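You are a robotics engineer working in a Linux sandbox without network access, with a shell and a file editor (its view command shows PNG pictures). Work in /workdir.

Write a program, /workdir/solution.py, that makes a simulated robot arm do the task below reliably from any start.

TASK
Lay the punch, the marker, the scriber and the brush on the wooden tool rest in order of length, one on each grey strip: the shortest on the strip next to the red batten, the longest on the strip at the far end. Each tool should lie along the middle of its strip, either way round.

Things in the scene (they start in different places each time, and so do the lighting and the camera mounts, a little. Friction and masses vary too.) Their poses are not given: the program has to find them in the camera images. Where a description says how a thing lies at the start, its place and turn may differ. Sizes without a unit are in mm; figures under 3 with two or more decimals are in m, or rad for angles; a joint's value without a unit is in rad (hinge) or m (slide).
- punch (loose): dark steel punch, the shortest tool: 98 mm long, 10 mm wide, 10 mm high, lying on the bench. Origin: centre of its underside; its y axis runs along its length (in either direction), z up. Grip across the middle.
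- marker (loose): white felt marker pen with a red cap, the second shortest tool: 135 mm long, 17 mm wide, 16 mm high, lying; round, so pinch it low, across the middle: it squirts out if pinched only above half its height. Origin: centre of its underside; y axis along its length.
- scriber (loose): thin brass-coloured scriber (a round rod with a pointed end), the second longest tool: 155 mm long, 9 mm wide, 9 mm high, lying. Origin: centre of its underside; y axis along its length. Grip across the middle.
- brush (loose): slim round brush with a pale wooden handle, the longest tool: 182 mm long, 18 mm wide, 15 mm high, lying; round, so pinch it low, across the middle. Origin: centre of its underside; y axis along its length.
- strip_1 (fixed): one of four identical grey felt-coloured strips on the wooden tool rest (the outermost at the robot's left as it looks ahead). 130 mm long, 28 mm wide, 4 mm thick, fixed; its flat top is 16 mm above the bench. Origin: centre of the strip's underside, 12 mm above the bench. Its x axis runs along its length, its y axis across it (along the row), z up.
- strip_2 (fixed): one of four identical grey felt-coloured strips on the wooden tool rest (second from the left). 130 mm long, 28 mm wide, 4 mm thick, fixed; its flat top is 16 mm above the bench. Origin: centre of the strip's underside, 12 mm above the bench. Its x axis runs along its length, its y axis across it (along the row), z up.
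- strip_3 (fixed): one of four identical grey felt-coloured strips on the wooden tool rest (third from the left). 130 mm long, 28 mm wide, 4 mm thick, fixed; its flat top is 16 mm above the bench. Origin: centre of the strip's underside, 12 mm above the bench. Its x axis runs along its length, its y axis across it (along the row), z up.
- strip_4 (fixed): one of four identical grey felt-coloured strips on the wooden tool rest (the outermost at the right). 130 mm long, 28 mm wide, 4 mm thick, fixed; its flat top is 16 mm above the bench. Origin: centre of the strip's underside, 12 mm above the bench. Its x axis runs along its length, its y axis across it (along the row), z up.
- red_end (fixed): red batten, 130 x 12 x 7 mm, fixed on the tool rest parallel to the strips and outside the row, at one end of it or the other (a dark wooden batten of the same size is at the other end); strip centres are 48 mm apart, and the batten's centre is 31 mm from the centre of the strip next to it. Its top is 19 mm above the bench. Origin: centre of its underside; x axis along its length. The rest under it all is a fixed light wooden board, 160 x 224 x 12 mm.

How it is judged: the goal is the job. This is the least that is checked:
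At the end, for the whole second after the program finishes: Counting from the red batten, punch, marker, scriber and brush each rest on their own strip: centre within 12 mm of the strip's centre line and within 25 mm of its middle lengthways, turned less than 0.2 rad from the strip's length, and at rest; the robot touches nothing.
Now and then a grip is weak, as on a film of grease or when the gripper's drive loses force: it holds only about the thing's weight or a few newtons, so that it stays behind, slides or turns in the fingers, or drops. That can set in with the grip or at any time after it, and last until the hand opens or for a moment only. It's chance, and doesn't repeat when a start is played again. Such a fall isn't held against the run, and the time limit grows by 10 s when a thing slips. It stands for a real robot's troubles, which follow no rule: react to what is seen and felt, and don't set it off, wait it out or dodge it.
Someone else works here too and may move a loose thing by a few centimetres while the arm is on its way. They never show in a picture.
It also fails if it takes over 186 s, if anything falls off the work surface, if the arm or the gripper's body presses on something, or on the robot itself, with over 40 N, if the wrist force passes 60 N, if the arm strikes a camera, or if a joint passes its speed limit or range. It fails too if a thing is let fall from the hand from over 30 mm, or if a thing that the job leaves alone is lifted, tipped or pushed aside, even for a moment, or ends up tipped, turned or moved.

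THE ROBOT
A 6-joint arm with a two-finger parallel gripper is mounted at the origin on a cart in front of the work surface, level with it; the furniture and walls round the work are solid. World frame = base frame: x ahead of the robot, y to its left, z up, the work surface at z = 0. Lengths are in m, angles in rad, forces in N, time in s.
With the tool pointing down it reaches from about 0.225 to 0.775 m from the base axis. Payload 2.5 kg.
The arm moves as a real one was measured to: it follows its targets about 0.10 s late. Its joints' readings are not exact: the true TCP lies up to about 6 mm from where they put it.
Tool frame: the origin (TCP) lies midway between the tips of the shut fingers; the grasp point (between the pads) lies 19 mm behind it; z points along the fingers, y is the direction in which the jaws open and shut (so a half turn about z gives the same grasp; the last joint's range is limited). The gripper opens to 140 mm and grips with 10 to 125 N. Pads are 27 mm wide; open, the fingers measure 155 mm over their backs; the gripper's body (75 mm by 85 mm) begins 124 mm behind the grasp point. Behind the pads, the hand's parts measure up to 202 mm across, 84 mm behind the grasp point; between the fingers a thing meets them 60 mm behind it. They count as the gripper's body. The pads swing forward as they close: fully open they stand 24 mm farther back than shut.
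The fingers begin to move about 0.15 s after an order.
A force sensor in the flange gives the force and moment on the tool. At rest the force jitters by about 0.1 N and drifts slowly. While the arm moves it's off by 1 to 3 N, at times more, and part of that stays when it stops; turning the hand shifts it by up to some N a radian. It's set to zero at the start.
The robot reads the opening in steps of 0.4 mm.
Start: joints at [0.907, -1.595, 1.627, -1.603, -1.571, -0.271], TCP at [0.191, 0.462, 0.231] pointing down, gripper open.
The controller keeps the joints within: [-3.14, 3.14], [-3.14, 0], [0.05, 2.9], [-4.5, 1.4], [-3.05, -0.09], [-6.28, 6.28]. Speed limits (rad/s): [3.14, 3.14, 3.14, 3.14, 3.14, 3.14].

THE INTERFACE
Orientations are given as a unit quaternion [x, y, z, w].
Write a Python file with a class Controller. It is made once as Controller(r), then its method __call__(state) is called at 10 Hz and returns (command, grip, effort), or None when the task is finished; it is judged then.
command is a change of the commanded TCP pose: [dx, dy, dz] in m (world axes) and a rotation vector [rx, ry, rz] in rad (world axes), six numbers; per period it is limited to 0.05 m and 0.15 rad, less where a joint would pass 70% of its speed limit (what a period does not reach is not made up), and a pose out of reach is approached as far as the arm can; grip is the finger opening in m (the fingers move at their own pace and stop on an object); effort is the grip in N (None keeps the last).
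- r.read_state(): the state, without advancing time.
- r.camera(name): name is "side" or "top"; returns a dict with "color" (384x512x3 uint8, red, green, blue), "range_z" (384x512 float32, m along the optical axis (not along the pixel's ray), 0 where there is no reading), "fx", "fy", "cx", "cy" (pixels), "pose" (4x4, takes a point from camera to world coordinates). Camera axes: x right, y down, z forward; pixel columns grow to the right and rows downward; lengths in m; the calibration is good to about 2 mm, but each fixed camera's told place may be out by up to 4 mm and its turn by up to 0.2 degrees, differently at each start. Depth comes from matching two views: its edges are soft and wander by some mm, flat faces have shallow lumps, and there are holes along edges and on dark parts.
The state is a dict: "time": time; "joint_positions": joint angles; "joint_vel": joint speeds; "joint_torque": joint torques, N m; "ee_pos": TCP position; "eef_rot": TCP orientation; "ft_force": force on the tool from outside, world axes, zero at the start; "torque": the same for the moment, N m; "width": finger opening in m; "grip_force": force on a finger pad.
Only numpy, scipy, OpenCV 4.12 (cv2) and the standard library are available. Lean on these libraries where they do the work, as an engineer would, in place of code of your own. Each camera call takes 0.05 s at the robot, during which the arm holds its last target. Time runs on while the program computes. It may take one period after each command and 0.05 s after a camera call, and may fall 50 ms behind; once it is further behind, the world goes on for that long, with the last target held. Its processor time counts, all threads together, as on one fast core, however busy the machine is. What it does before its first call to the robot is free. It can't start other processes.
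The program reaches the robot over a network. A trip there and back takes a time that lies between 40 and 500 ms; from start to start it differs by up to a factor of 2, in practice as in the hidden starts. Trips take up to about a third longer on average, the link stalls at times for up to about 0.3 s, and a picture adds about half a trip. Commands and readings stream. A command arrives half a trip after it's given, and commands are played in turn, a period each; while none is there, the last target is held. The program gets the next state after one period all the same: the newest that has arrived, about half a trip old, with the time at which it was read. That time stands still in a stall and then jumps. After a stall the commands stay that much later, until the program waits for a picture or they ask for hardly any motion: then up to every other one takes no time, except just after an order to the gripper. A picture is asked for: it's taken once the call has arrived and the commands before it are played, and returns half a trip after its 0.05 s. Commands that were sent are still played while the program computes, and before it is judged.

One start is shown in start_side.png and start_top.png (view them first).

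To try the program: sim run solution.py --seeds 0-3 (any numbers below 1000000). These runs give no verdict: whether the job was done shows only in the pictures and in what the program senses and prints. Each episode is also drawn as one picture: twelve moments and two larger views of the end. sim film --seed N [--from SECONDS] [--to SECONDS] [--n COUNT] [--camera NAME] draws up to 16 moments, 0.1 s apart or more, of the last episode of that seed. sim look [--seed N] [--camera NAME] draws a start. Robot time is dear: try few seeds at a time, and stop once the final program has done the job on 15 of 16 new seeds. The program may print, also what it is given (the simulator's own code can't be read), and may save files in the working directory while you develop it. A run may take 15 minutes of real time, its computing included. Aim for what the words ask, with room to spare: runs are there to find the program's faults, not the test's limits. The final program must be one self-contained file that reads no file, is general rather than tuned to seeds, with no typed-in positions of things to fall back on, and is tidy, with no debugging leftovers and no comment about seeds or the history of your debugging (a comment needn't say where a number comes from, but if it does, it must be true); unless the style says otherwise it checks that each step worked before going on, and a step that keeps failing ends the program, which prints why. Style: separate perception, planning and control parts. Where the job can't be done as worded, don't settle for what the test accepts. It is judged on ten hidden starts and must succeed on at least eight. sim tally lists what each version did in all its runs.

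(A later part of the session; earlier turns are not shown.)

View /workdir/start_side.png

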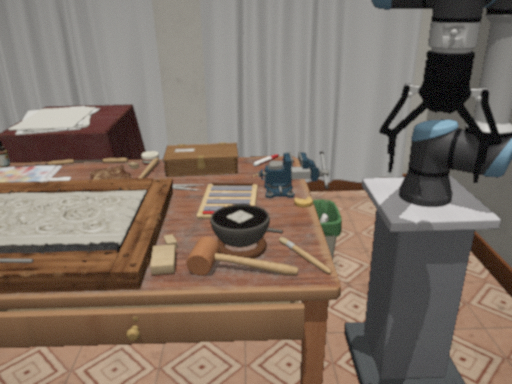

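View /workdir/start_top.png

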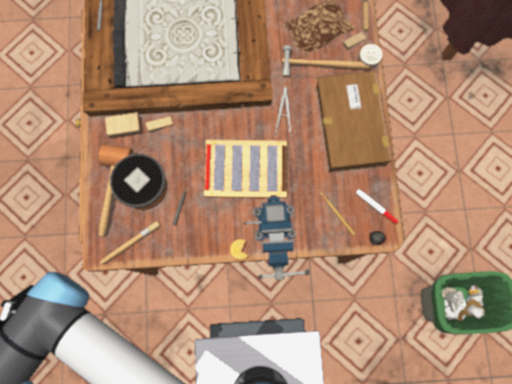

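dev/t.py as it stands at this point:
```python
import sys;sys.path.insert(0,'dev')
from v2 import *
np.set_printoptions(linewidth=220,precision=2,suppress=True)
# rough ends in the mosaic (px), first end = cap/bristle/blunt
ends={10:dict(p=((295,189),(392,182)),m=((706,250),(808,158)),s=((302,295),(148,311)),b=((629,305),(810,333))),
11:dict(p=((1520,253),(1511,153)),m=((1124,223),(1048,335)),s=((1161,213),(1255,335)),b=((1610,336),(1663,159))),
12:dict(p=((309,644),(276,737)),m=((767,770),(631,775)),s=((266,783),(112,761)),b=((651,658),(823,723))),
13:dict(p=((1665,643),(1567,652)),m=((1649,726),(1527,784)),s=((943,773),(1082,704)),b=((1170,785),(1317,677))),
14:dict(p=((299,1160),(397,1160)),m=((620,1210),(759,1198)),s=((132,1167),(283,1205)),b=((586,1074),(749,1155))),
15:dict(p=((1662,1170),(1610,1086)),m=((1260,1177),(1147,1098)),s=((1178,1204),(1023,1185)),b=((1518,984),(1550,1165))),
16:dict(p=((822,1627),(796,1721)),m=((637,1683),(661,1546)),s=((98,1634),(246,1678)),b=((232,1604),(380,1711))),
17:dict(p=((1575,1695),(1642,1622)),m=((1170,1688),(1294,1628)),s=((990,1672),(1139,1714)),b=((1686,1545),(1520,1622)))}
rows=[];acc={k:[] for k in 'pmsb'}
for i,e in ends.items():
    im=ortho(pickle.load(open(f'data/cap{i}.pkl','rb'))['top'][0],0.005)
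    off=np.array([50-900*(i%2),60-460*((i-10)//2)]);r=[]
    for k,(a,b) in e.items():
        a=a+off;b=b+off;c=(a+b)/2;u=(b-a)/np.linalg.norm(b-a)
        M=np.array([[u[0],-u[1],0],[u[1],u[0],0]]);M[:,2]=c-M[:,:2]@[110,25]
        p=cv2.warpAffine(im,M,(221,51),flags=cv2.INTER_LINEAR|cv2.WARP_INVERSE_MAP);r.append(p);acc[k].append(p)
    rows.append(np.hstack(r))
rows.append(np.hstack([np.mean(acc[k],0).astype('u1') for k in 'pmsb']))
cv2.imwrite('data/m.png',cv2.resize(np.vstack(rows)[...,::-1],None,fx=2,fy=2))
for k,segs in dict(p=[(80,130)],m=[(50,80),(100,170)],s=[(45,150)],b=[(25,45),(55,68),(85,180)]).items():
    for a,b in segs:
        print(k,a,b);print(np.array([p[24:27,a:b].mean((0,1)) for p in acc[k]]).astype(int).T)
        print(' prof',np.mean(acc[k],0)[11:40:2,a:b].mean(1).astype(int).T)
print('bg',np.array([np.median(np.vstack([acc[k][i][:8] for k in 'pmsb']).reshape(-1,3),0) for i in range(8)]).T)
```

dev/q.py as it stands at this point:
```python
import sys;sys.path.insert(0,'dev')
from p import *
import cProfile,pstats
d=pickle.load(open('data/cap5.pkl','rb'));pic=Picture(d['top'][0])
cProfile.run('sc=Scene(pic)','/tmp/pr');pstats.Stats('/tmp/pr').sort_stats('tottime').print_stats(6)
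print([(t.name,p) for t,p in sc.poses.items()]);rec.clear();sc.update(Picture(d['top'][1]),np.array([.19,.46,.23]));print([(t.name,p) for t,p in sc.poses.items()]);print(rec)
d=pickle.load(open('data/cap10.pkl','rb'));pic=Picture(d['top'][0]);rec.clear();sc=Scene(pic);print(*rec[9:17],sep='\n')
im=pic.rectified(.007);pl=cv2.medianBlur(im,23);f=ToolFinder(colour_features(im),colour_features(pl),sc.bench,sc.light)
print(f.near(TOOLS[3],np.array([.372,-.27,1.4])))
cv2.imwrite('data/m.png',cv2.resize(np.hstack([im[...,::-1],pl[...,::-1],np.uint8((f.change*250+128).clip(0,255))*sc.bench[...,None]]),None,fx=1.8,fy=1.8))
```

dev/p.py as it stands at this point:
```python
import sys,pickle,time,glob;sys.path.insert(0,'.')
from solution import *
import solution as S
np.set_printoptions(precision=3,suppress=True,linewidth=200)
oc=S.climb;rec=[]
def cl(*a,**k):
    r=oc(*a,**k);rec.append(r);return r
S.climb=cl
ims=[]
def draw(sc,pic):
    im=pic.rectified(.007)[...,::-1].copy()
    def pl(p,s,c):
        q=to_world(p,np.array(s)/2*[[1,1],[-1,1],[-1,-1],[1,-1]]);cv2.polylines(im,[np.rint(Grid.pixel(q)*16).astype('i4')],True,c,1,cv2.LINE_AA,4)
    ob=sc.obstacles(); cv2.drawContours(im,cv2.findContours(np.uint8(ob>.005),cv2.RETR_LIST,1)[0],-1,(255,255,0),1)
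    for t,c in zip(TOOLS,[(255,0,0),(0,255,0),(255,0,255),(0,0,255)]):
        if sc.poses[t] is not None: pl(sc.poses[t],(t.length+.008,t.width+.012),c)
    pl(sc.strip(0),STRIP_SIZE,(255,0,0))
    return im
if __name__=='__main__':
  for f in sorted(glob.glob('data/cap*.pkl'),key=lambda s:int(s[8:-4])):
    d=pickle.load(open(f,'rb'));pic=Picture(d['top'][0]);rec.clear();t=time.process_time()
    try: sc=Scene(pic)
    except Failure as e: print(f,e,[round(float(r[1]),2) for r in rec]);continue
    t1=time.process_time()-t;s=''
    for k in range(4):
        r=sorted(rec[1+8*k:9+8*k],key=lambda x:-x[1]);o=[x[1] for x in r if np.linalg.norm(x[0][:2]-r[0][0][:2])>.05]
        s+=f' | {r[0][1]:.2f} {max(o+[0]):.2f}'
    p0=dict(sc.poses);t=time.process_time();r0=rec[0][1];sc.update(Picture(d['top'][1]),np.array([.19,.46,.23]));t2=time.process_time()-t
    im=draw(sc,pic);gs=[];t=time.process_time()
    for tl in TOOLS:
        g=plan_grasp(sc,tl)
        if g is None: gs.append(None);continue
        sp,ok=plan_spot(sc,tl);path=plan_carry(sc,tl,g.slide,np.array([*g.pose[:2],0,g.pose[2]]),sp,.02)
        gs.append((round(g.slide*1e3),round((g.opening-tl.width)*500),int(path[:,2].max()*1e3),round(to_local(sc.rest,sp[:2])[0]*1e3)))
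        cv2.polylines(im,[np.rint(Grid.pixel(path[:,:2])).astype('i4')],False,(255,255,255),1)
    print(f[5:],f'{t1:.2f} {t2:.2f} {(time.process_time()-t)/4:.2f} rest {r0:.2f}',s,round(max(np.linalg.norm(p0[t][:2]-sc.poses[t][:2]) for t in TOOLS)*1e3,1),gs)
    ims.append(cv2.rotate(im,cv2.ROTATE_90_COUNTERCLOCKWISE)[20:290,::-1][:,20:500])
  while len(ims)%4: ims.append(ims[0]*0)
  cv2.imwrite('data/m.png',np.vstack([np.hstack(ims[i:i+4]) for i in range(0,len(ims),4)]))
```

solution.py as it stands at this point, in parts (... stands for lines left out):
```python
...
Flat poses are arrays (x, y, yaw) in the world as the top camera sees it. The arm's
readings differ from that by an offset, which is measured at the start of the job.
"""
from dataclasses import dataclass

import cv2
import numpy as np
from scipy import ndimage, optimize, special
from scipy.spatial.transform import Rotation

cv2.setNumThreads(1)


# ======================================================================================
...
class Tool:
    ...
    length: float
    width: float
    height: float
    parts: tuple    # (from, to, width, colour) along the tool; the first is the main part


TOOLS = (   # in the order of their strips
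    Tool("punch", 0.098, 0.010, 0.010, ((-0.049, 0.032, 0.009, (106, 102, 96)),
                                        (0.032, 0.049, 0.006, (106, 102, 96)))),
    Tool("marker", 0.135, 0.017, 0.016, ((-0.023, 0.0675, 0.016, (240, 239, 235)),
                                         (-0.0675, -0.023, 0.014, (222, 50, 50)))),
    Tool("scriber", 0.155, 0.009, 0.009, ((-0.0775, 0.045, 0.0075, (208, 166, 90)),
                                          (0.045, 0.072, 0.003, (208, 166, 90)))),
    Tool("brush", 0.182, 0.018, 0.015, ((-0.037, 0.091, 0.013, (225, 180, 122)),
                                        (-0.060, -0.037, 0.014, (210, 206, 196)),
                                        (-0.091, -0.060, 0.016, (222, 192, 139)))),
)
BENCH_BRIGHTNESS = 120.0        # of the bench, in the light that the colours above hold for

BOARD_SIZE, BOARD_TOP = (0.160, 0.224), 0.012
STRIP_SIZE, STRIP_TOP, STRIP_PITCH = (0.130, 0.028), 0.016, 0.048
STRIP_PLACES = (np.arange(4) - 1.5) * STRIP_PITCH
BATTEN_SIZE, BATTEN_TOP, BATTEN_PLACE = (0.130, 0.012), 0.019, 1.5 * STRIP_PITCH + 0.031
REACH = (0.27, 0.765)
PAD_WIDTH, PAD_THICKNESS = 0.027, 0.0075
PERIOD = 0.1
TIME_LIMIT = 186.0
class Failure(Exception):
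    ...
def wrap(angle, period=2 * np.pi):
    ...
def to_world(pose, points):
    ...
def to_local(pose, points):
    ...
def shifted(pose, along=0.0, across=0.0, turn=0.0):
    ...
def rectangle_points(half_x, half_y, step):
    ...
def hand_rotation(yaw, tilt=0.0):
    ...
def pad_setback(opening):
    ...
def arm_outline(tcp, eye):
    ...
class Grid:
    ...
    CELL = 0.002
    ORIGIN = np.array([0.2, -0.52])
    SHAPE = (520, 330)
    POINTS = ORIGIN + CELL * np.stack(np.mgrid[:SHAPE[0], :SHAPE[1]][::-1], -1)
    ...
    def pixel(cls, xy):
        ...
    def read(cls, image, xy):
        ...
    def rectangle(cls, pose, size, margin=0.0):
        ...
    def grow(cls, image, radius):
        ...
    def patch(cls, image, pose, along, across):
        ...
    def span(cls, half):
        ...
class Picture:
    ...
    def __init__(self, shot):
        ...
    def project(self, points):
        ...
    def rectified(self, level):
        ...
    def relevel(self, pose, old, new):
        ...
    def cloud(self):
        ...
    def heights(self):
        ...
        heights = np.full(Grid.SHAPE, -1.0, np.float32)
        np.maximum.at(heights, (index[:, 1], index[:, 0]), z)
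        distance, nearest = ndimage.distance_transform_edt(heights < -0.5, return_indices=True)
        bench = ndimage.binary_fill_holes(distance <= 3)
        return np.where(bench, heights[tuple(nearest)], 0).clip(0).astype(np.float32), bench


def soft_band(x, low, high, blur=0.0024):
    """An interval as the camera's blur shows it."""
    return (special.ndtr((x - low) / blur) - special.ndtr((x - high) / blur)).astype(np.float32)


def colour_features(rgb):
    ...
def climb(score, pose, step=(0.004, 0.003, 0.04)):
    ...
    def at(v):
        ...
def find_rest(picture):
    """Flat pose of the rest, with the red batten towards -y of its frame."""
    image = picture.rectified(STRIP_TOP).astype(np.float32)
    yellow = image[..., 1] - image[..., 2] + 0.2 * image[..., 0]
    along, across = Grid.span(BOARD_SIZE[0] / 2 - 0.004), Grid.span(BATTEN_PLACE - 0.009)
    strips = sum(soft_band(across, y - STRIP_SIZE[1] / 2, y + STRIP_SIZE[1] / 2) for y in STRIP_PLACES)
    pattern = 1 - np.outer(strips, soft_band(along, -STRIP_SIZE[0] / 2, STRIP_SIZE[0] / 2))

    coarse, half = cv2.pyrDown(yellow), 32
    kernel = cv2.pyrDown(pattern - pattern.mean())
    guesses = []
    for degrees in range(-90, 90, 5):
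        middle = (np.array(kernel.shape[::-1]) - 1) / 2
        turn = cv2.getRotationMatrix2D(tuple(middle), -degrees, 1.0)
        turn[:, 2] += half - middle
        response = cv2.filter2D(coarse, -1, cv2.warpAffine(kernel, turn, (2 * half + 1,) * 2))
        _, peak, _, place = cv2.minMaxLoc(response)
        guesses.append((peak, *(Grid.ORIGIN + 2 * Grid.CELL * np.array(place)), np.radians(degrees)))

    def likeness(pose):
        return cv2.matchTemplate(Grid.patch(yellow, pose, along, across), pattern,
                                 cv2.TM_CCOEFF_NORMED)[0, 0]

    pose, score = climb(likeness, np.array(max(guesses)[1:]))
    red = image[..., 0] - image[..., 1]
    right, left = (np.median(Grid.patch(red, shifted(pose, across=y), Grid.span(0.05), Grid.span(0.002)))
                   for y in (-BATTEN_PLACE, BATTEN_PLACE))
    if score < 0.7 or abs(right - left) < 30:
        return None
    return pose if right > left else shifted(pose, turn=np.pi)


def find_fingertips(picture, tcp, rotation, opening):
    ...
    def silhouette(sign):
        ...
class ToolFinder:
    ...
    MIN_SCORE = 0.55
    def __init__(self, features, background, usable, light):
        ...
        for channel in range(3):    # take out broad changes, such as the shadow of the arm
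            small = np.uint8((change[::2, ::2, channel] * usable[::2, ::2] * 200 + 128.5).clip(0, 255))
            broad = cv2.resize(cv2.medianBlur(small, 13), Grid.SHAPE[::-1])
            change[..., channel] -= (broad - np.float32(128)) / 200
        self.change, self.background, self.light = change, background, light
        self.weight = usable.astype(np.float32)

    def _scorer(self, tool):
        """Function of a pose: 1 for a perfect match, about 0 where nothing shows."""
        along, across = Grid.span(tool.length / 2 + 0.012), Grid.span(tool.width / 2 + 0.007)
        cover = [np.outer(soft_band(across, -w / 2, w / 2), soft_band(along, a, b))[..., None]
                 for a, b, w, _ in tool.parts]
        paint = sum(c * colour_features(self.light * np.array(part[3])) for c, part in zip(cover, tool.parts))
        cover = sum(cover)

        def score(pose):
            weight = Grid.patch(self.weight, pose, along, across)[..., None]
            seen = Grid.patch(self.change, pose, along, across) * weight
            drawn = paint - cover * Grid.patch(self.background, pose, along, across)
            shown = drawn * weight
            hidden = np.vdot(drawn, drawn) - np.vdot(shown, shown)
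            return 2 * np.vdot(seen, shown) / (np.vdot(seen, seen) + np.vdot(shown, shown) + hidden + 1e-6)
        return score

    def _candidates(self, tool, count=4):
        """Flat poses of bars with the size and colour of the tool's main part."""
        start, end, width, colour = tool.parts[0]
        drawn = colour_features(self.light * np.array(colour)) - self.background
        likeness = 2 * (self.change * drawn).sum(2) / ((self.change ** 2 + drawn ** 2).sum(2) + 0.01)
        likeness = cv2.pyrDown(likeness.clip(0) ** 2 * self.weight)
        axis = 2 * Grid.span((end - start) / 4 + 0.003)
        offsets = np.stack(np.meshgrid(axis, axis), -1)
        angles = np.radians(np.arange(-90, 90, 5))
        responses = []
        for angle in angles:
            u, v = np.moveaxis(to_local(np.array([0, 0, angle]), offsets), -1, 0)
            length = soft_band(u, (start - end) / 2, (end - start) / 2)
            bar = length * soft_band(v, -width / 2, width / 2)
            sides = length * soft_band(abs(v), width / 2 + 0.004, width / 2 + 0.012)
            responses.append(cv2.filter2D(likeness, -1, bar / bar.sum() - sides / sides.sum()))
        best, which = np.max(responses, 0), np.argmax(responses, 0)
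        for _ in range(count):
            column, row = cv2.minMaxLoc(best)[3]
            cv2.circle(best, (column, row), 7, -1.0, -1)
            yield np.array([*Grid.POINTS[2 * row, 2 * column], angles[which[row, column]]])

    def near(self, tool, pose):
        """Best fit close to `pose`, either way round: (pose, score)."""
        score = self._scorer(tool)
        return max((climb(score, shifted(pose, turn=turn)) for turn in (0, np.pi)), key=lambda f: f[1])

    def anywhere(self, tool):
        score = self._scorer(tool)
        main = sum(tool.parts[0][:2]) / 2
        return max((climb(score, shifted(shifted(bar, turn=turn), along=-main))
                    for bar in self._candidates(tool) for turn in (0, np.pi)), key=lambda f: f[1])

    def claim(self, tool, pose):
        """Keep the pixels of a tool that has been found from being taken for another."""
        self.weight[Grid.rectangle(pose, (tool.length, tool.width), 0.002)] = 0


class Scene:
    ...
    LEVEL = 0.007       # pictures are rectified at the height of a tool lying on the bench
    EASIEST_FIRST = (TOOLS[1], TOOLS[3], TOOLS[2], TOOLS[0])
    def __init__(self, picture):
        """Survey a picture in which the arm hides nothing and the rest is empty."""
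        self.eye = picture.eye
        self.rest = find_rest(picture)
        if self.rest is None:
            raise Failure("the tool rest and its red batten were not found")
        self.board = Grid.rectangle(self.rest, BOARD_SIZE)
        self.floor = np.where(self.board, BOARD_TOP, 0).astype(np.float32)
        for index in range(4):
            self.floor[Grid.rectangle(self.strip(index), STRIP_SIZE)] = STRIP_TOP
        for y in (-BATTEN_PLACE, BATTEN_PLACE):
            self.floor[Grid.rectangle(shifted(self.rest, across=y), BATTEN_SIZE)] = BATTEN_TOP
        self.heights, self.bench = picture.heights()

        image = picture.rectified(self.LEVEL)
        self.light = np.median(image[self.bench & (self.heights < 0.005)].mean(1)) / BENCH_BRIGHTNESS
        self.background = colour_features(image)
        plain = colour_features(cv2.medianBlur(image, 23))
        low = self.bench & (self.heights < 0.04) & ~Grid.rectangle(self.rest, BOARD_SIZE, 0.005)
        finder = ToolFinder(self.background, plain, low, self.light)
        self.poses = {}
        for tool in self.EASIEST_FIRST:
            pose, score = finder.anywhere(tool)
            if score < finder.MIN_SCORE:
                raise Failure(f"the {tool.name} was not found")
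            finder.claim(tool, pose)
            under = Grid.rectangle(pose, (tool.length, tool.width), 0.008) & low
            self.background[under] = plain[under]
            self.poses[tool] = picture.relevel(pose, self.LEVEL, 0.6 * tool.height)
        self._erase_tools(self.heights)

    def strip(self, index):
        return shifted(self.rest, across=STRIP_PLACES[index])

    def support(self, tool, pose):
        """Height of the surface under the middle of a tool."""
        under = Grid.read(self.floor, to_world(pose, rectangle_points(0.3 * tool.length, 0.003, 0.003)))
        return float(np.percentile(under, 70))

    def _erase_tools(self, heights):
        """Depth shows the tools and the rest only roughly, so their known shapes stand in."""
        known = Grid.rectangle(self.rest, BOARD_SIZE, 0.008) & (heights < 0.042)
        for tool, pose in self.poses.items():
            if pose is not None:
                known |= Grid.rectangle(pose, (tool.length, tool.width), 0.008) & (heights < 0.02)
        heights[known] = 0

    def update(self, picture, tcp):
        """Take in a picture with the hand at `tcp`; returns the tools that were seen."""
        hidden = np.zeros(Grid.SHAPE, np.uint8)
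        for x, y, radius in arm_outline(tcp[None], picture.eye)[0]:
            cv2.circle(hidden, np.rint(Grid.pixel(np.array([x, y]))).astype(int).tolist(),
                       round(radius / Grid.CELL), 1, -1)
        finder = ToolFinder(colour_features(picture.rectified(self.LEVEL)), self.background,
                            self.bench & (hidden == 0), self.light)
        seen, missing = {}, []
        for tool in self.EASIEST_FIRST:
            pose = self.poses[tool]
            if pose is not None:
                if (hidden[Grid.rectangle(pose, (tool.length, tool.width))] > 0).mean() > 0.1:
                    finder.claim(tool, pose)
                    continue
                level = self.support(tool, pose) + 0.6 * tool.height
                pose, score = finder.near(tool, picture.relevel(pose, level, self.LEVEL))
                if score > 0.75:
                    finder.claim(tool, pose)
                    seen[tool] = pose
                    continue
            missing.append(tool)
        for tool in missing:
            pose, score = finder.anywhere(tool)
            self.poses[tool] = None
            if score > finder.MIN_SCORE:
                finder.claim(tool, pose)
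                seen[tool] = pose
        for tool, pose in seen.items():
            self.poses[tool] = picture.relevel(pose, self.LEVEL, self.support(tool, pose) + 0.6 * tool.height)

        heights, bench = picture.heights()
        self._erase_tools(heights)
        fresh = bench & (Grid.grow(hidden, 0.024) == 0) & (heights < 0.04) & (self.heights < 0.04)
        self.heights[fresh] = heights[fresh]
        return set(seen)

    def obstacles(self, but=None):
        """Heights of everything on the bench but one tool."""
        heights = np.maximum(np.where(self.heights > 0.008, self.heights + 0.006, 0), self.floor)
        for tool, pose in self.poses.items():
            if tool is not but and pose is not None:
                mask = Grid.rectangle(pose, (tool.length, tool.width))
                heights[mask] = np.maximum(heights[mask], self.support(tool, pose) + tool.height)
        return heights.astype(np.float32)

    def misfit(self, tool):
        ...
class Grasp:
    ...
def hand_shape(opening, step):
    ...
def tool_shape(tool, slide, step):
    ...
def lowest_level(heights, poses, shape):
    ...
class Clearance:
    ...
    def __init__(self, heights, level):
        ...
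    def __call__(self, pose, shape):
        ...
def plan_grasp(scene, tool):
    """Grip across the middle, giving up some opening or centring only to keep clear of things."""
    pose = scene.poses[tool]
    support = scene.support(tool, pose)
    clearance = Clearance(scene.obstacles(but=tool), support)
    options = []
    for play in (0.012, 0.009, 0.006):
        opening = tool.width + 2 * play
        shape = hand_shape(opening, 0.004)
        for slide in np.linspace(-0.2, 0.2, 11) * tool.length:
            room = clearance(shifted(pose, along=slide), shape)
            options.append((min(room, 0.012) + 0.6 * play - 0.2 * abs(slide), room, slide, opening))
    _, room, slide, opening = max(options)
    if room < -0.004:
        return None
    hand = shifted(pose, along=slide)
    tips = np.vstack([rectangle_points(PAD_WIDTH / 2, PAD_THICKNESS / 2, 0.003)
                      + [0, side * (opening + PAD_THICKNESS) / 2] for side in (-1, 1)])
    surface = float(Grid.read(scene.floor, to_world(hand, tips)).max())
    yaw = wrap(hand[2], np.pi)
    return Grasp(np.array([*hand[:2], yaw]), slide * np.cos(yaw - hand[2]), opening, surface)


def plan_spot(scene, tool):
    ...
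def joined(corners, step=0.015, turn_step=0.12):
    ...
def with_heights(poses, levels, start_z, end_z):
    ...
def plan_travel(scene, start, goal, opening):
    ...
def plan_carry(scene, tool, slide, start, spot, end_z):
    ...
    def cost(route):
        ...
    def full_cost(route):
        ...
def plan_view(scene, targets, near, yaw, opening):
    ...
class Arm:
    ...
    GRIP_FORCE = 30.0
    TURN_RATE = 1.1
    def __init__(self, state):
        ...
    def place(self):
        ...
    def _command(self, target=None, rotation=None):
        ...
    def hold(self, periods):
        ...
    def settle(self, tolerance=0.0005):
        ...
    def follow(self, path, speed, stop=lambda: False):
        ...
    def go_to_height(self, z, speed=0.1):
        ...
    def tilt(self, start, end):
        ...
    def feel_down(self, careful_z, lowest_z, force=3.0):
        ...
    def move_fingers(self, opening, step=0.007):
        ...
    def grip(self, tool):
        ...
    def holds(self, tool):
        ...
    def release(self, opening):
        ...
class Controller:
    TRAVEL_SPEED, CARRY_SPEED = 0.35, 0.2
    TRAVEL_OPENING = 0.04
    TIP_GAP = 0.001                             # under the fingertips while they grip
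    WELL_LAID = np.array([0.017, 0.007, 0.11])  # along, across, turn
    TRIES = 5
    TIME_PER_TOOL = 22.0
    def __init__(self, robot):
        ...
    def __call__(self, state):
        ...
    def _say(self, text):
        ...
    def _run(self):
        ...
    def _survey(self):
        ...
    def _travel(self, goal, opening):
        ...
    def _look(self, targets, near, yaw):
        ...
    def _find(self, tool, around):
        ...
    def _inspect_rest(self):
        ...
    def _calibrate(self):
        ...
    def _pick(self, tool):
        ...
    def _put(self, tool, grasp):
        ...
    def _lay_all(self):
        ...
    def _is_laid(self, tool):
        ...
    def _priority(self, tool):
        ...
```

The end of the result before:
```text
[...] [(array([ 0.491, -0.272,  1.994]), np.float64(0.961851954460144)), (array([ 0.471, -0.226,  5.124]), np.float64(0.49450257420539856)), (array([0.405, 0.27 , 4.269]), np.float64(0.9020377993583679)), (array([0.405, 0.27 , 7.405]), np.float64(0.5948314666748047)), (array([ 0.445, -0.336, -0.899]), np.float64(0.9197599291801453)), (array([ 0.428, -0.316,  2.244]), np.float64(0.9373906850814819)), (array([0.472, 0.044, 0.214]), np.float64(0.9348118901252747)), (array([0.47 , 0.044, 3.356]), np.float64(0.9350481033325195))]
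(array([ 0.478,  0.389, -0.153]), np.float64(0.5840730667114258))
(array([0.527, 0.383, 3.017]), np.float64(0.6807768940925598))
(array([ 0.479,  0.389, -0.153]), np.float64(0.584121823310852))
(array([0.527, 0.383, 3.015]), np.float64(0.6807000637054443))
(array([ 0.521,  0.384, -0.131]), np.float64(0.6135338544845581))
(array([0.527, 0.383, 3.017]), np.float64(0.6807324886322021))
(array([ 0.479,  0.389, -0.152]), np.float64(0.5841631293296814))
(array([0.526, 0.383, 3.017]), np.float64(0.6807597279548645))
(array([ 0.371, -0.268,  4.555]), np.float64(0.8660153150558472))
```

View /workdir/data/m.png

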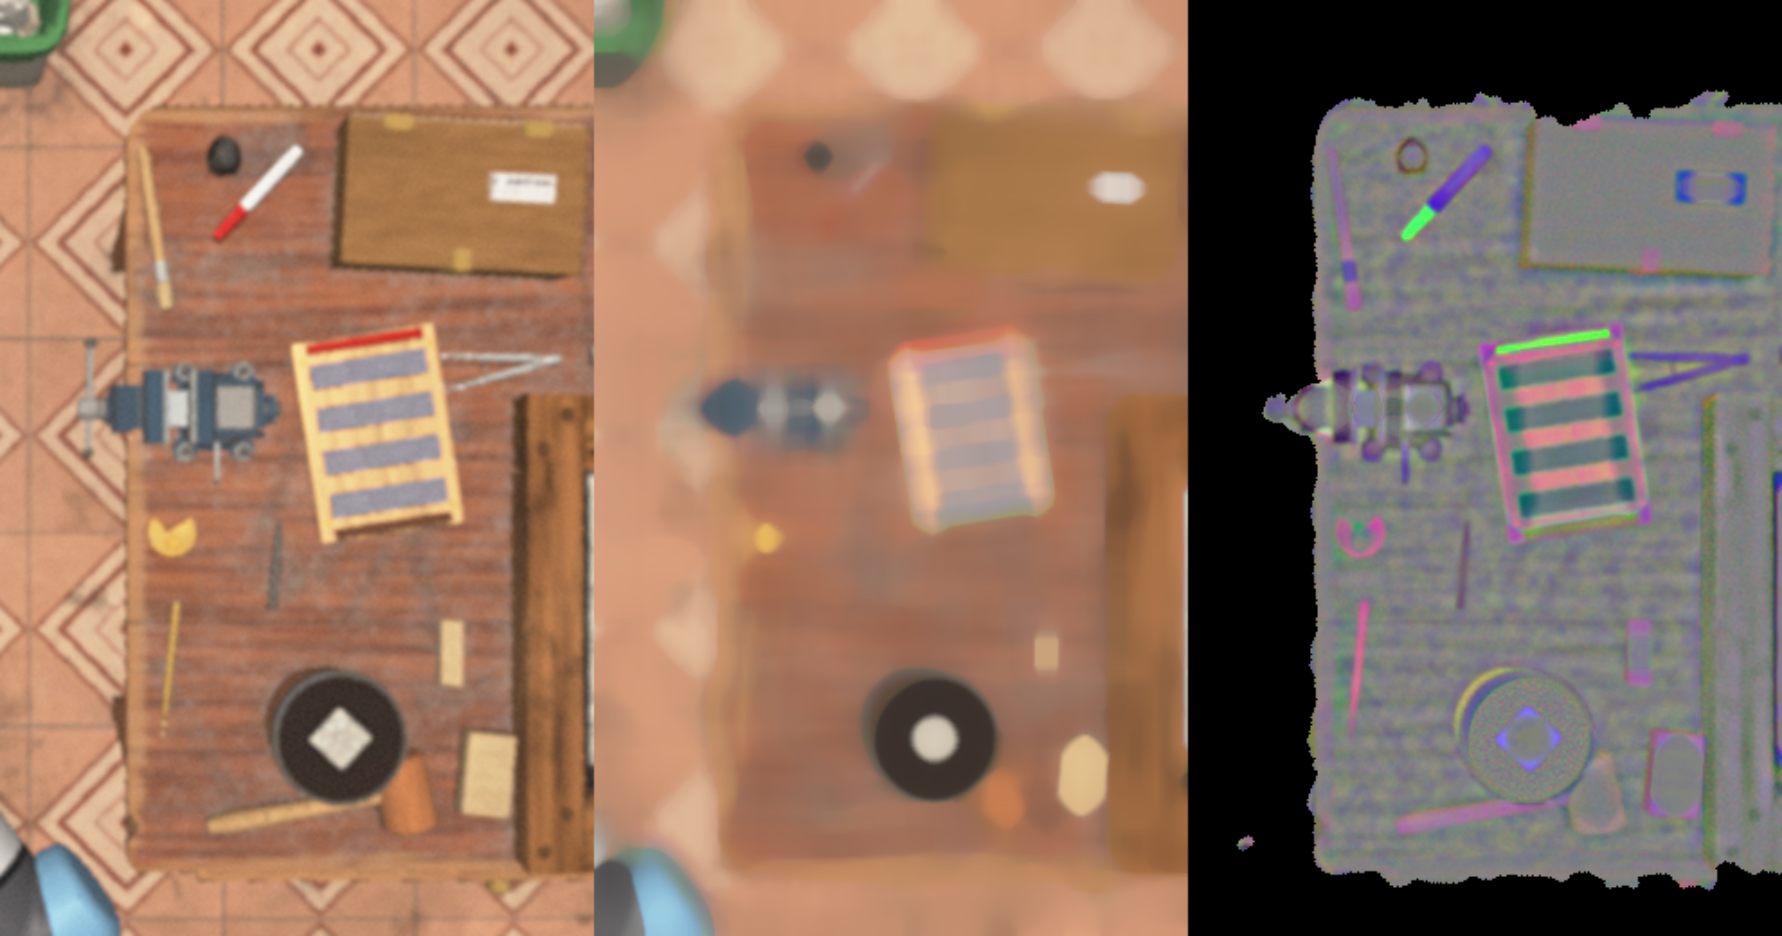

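```bash
cd /workdir; python3 - <<'E'
s=open('solution.py').read()
s=s.replace('''def soft_band(x''','''def correlate(image, kernels):
    """Best response of an image to a stack of centred kernels, and the index of that kernel."""
    half = len(kernels[0]) // 2
    responses = signal.fftconvolve(image[None], np.float32(kernels)[:, ::-1, ::-1], axes=(1, 2))
    responses = responses[:, half:-half, half:-half]
    return responses.max(0), responses.argmax(0)


def soft_band(x''',1).replace("optimize, special","optimize, signal, special")
a=s.index("    coarse, half = cv2.pyrDown(yellow)");b=s.index("    def likeness(pose)")
s=s[:a]+'''    half, small = 32, cv2.pyrDown(pattern - pattern.mean())
    middle = (np.array(small.shape[::-1]) - 1) / 2
    angles = np.radians(np.arange(-90, 90, 5))
    kernels = []
    for angle in angles:
        turn = cv2.getRotationMatrix2D(tuple(middle), -np.degrees(angle), 1.0)
        turn[:, 2] += half - middle
        kernels.append(cv2.warpAffine(small, turn, (2 * half + 1,) * 2))
    response, which = correlate(cv2.pyrDown(yellow - yellow.mean()), kernels)
    column, row = cv2.minMaxLoc(response)[3]
    guess = np.array([*Grid.POINTS[2 * row, 2 * column], angles[which[row, column]]])

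'''+s[b:]
s=s.replace("climb(likeness, np.array(max(guesses)[1:]))","climb(likeness, guess)")
s=s.replace('''        responses = []
        for angle in angles:
            u, v''','''        kernels = []
        for angle in angles:
            u, v''').replace('''            responses.append(cv2.filter2D(likeness, -1, bar / bar.sum() - sides / sides.sum()))
        best, which = np.max(responses, 0), np.argmax(responses, 0)
''','''            kernels.append(bar / bar.sum() - sides / sides.sum())
        best, which = correlate(likeness, kernels)
''').replace('''            cv2.circle(best, (column, row), 7, -1.0, -1)
            yield np.array([*Grid.POINTS[2 * row, 2 * column], angles[which[row, column]]])
''','''            pose = np.array([*Grid.POINTS[2 * row, 2 * column], angles[which[row, column]]])
            best[Grid.rectangle(pose, (1.6 * tool.length, 0.03))[::2, ::2]] = -1
            yield pose
''').replace("count=4","count=6")
open('solution.py','w').write(s)
E
sed -i 's/rec\[1+8\*k:9+8\*k\]/rec[1+12*k:13+12*k]/' dev/p.py
cat > dev/q.py <<'E'
import sys;sys.path.insert(0,'dev')
from p import *
rows=[];pr={t:[] for t in TOOLS}
for i in range(18):
    d=pickle.load(open(f'data/cap{i}.pkl','rb'));pic=Picture(d['top'][0]);sc=Scene(pic);im=pic.rectified(.007)
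    f=ToolFinder(colour_features(im),sc.background,sc.bench,sc.light);r=[]
    for t in TOOLS:
        r.append(Grid.patch(im,sc.poses[t],Grid.span(.11),Grid.span(.016)))
        pr[t].append(Grid.patch(f.change,sc.poses[t],Grid.span(.1),Grid.span(.008)).sum(0)*2)
    rows.append(np.hstack(r))
for t,c in((TOOLS[2],2),(TOOLS[0],1)):
    m=np.median(pr[t],0)[:,c];print(t.name,[(int(round(x*1e3)),round(float(v),1)) for x,v in zip(Grid.span(.1)[::2],m[::2])])
cv2.imwrite('data/m.png',cv2.resize(np.vstack(rows)[...,::-1],None,fx=4,fy=4,interpolation=cv2.INTER_CUBIC))
E
OMP_NUM_THREADS=1 python3 dev/q.py
```

View /workdir/data/m.png

```text
scriber [(-100, 0.0), (-96, 0.0), (-92, 0.0), (-88, -0.0), (-84, -0.2), (-80, 0.2), (-76, 1.8), (-72, 2.7), (-68, 2.9), (-64, 2.8), (-60, 2.7), (-56, 2.8), (-52, 2.7), (-48, 2.8), (-44, 2.8), (-40, 2.8), (-36, 2.7), (-32, 2.7), (-28, 2.7), (-24, 2.7), (-20, 2.8), (-16, 2.8), (-12, 2.8), (-8, 2.9), (-4, 2.8), (0, 2.8), (4, 2.6), (8, 2.5), (12, 2.6), (16, 2.5), (20, 2.6), (24, 2.7), (28, 2.7), (32, 2.5), (36, 2.2), (40, 1.8), (44, 1.4), (48, 1.4), (52, 1.0), (56, 0.7), (60, 0.7), (64, 0.5), (68, 0.6), (72, 0.4), (76, 0.2), (80, 0.1), (84, -0.1), (88, 0.0), (92, 0.0), (96, 0.0), (100, 0.0)]
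punch [(-100, 0.0), (-96, 0.0), (-92, 0.0), (-88, 0.0), (-84, 0.0), (-80, 0.0), (-76, 0.0), (-72, 0.0), (-68, 0.0), (-64, 0.0), (-60, 0.0), (-56, 0.1), (-52, -0.2), (-48, -1.2), (-44, -2.2), (-40, -2.3), (-36, -2.1), (-32, -2.1), (-28, -2.2), (-24, -2.3), (-20, -2.3), (-16, -2.3), (-12, -2.3), (-8, -2.3), (-4, -2.2), (0, -2.3), (4, -2.2), (8, -2.4), (12, -2.4), (16, -2.3), (20, -2.2), (24, -2.2), (28, -2.1), (32, -2.1), (36, -1.9), (40, -1.6), (44, -1.3), (48, -0.7), (52, -0.0), (56, 0.1), (60, 0.0), (64, 0.0), (68, 0.0), (72, 0.0), (76, 0.0), (80, 0.0), (84, 0.0), (88, 0.0), (92, 0.0), (96, 0.0), (100, 0.0)]
```

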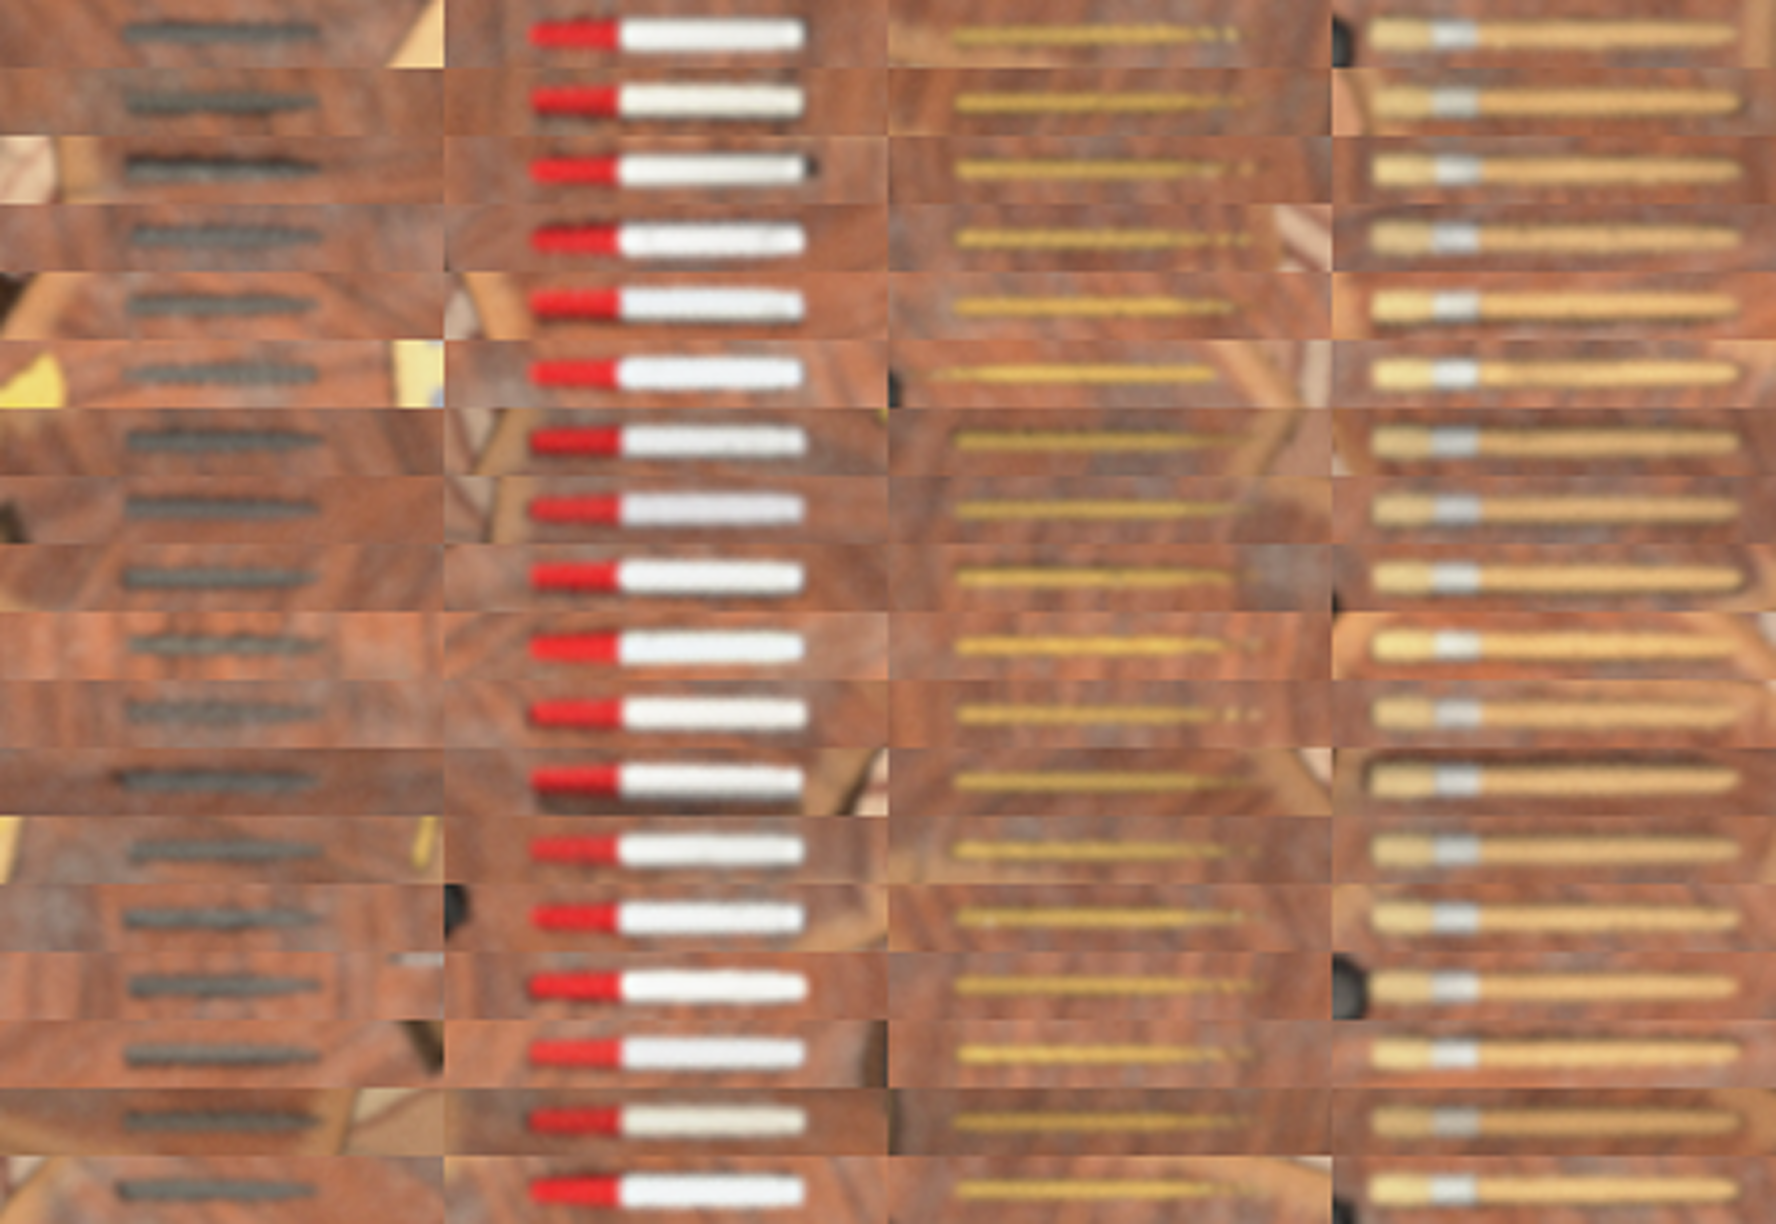

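```bash
cd /workdir; python3 - <<'E'
s=open('solution.py').read()
def rep(a,b):
    global s
    assert s.count(a)==1,a
    s=s.replace(a,b)
rep('''((-0.0775, 0.045, 0.0075, (208, 166, 90)),
                                          (0.045, 0.072, 0.003, (208, 166, 90)))),''','''((-0.0775, 0.038, 0.0075, (208, 166, 90)),
                                          (0.038, 0.052, 0.004, (208, 166, 90)),
                                          (0.052, 0.075, 0.0016, (208, 166, 90)))),''')
rep('''((-0.049, 0.032, 0.009, (106, 102, 96)),
                                        (0.032, 0.049, 0.006,''','''((-0.049, 0.037, 0.009, (106, 102, 96)),
                                        (0.037, 0.049, 0.0055,''')
a=s.index("    def _scorer(");b=s.index("    def _candidates")
s=s[:a]+'''    def _fitter(self, tool):
        """Function that fits a tool from a few starting poses: (pose, score).

        The score is 1 for a perfect match and about 0 where nothing shows.
        """
        along, across = Grid.span(tool.length / 2 + 0.012), Grid.span(tool.width / 2 + 0.007)
        cover = [np.outer(soft_band(across, -w / 2, w / 2), soft_band(along, a, b))[..., None]
                 for a, b, w, _ in tool.parts]
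        paint = sum(c * colour_features(self.light * np.array(part[3])) for c, part in zip(cover, tool.parts))
        cover = sum(cover)

        def products(pose):
            weight = Grid.patch(self.weight, pose, along, across)[..., None]
            seen = Grid.patch(self.change, pose, along, across) * weight
            drawn = paint - cover * Grid.patch(self.background, pose, along, across)
            return np.vdot(seen, seen), np.vdot(seen, drawn), np.vdot(drawn, drawn)

        def score(pose):
            seen, common, drawn = products(pose)
            return 2 * common / (seen + drawn + 1e-6)

        def explained(fit):     # unlike the score, this is blind to things lying next to the tool
            _, common, drawn = products(fit[0])
            return 2 * common - drawn

        return lambda starts: max((climb(score, start) for start in starts), key=explained)

'''+s[b:]
a=s.index("    def near(");b=s.index("    def claim")
s=s[:a]+'''    def near(self, tool, pose):
        """Best fit close to `pose`, either way round: (pose, score)."""
        return self._fitter(tool)([pose, shifted(pose, turn=np.pi)])

    def anywhere(self, tool):
        fit = self._fitter(tool)
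        main = sum(tool.parts[0][:2]) / 2
        return max((fit([shifted(shifted(bar, turn=turn), along=-main) for turn in (0, np.pi)])
                    for bar in self._candidates(tool)), key=lambda found: found[1])

'''+s[b:]
rep('''        self.heights, self.bench = picture.heights()

        image = picture.rectified(self.LEVEL)
        self.light = np.median(image[self.bench & (self.heights < 0.005)].mean(1)) / BENCH_BRIGHTNESS
        self.background = colour_features(image)
''','''        heights, self.bench = picture.heights()

        image = picture.rectified(self.LEVEL)
        self.bench_colour = np.median(image[self.bench & (heights < 0.005)], axis=0)
        self.light = self.bench_colour.mean() / BENCH_BRIGHTNESS
        self.background = colour_features(image)
''')
rep("low = self.bench & (self.heights < 0.04)","low = self.bench & (heights < 0.04)")
rep('''        self._erase_tools(self.heights)
''','''        self.clutter = self._clutter(heights, self.background)
''')
a=s.index("    def _erase_tools");b=s.index("    def update")
s=s[:a]+'''    def _clutter(self, heights, features):
        """Heights of all but the tools and the rest. Low things get their outline from colour."""
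        heights = np.where(Grid.rectangle(self.rest, BOARD_SIZE, 0.012) & (heights < 0.042), 0, heights)
        other = np.linalg.norm(features - colour_features(self.bench_colour), axis=2) > 0.2
        other &= ~Grid.rectangle(self.rest, BOARD_SIZE, 0.008)
        for tool, pose in self.poses.items():
            if pose is not None:
                mask = Grid.rectangle(pose, (tool.length, tool.width), 0.006)
                other[mask] = False
                heights[mask & (heights < 0.024)] = 0
        other = ndimage.binary_opening(other, np.ones((3, 3)))
        nearby = Grid.grow(np.where(other & (heights > 0.007), heights.clip(0, 0.022), 0), 0.01)
        low = np.where(other & (nearby > 0), nearby + 0.008, 0)
        return np.where(heights > 0.022, heights + 0.006, low).astype(np.float32)

'''+s[b:]
rep('''        finder = ToolFinder(colour_features(picture.rectified(self.LEVEL)), self.background,
                            self.bench & (hidden == 0), self.light)''','''        features = colour_features(picture.rectified(self.LEVEL))
        finder = ToolFinder(features, self.background, self.bench & (hidden == 0), self.light)''')
rep('''        self._erase_tools(heights)
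        fresh = bench & (Grid.grow(hidden, 0.024) == 0) & (heights < 0.04) & (self.heights < 0.04)
        self.heights[fresh] = heights[fresh]
''','''        fresh = bench & (Grid.grow(hidden, 0.024) == 0) & (heights < 0.04) & (self.clutter < 0.04)
        self.clutter[fresh] = self._clutter(heights, features)[fresh]
''')
rep("heights = np.maximum(np.where(self.heights > 0.008, self.heights + 0.006, 0), self.floor)","heights = np.maximum(self.clutter, self.floor)")
rep("        return heights.astype(np.float32)\n","        return heights\n")
rep("options.append((min(room, 0.012) + 0.6 * play - 0.2 * abs(slide), room, slide, opening))",
"merit = min(room, 0.006) + 0.6 * min(room, 0.014) + 0.5 * play - 0.3 * abs(slide)\n            options.append((merit, room, slide, opening))")
open('solution.py','w').write(s)
E
OMP_NUM_THREADS=1 python3 dev/p.py
```

View /workdir/data/m.png

```text
cap0.pkl 1.63 0.20 0.09 rest 0.99  | 0.97 0.49 | 0.91 0.68 | 0.88 0.69 | 0.92 0.61 2.0 [(0, 12, 41, 0), (0, 12, 41, 0), (0, 12, 50, 0), (0, 12, 63, -9)]
cap1.pkl 1.33 0.20 0.09 rest 1.00  | 0.95 0.24 | 0.91 0.65 | 0.91 0.73 | 0.92 0.66 0.7 [(0, 12, 41, 0), (0, 12, 41, 0), (0, 12, 41, 0), (0, 12, 41, 0)]
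cap2.pkl 1.34 0.21 0.08 rest 0.99  | 0.94 0.23 | 0.91 0.68 | 0.93 0.71 | 0.84 0.65 0.2 [(0, 12, 41, 0), (0, 12, 41, 0), (0, 6, 41, 0), (0, 12, 82, -9)]
cap3.pkl 1.34 0.21 0.09 rest 0.99  | 0.97 0.52 | 0.91 0.65 | 0.91 0.69 | 0.90 0.65 1.0 [(0, 12, 41, 0), (0, 12, 41, 0), (0, 12, 46, 0), (0, 6, 41, 0)]
cap4.pkl 1.35 0.20 0.09 rest 0.99  | 0.96 0.27 | 0.86 0.67 | 0.92 0.73 | 0.90 0.61 0.3 [(0, 9, 41, 0), (0, 12, 41, 0), (0, 12, 41, 0), (0, 12, 41, 0)]
cap5.pkl 1.29 0.20 0.09 rest 0.99  | 0.96 0.24 | 0.89 0.65 | 0.92 0.72 | 0.94 0.65 1.9 [(0, 12, 41, 0), (0, 12, 41, 0), (0, 12, 47, 0), (0, 12, 41, 0)]
cap6.pkl 1.34 0.21 0.09 rest 0.99  | 0.96 0.40 | 0.90 0.65 | 0.93 0.69 | 0.93 0.64 0.8 [(0, 12, 41, 0), (0, 12, 41, 0), (0, 6, 41, 0), (0, 12, 41, 0)]
cap7.pkl 1.36 0.21 0.09 rest 1.00  | 0.95 0.23 | 0.89 0.66 | 0.93 0.70 | 0.94 0.56 0.9 [(0, 12, 41, 0), (0, 12, 41, 0), (0, 12, 41, 0), (0, 12, 41, 0)]
cap8.pkl 1.51 0.20 0.09 rest 0.99  | 0.96 0.28 | 0.91 0.65 | 0.92 0.70 | 0.92 0.56 0.3 [(0, 12, 41, 0), (0, 12, 41, 0), (-6, 9, 41, 0), (0, 12, 52, 0)]
cap9.pkl 1.35 0.21 0.09 rest 1.00  | 0.96 0.29 | 0.90 0.62 | 0.91 0.74 | 0.92 0.69 1.9 [(0, 12, 41, 0), (0, 9, 41, 0), (0, 12, 41, 0), (0, 12, 49, 0)]
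cap10.pkl 1.43 0.20 0.09 rest 0.99  | 0.96 0.25 | 0.87 0.68 | 0.94 0.73 | 0.85 0.62 0.3 [(0, 12, 41, 0), (0, 6, 41, 0), (0, 12, 41, 0), (0, 12, 46, 0)]
cap11.pkl 1.42 0.20 0.08 rest 0.97  | 0.93 0.26 | 0.89 0.74 | 0.93 0.71 | 0.94 0.63 0.4 [(0, 12, 41, 0), (0, 12, 41, 0), (0, 12, 41, 0), (0, 12, 49, 0)]
cap12.pkl 1.47 0.20 0.09 rest 1.00  | 0.93 0.22 | 0.91 0.66 | 0.89 0.71 | 0.92 0.58 0.7 [(0, 12, 41, 0), (0, 12, 41, 0), (0, 12, 41, 0), (0, 12, 41, 0)]
cap13.pkl 1.38 0.20 0.09 rest 0.99  | 0.95 0.27 | 0.91 0.69 | 0.93 0.72 | 0.94 0.65 0.6 [(0, 12, 41, 0), (0, 12, 41, 0), (0, 12, 41, 0), (0, 12, 41, 0)]
cap14.pkl 1.49 0.21 0.08 rest 0.99  | 0.97 0.52 | 0.88 0.67 | 0.93 0.74 | 0.94 0.67 1.6 [(0, 12, 41, 0), (0, 12, 47, 0), (0, 12, 41, 0), (0, 12, 47, 0)]
cap15.pkl 1.34 0.21 0.09 rest 1.00  | 0.93 0.34 | 0.91 0.64 | 0.94 0.74 | 0.94 0.65 0.2 [(0, 12, 41, 0), (0, 12, 41, 0), (0, 12, 41, 0), (-15, 12, 41, 0)]
cap16.pkl 1.45 0.22 0.09 rest 0.99  | 0.94 0.25 | 0.89 0.63 | 0.94 0.73 | 0.92 0.62 0.4 [(0, 12, 49, 0), (0, 12, 41, 0), (0, 12, 41, 0), (0, 12, 41, 0)]
cap17.pkl 1.35 0.21 0.09 rest 1.00  | 0.97 0.30 | 0.92 0.66 | 0.90 0.72 | 0.91 0.64 1.7 [(0, 12, 41, 0), (0, 12, 41, 0), (0, 12, 41, 0), (0, 12, 41, 0)]
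```

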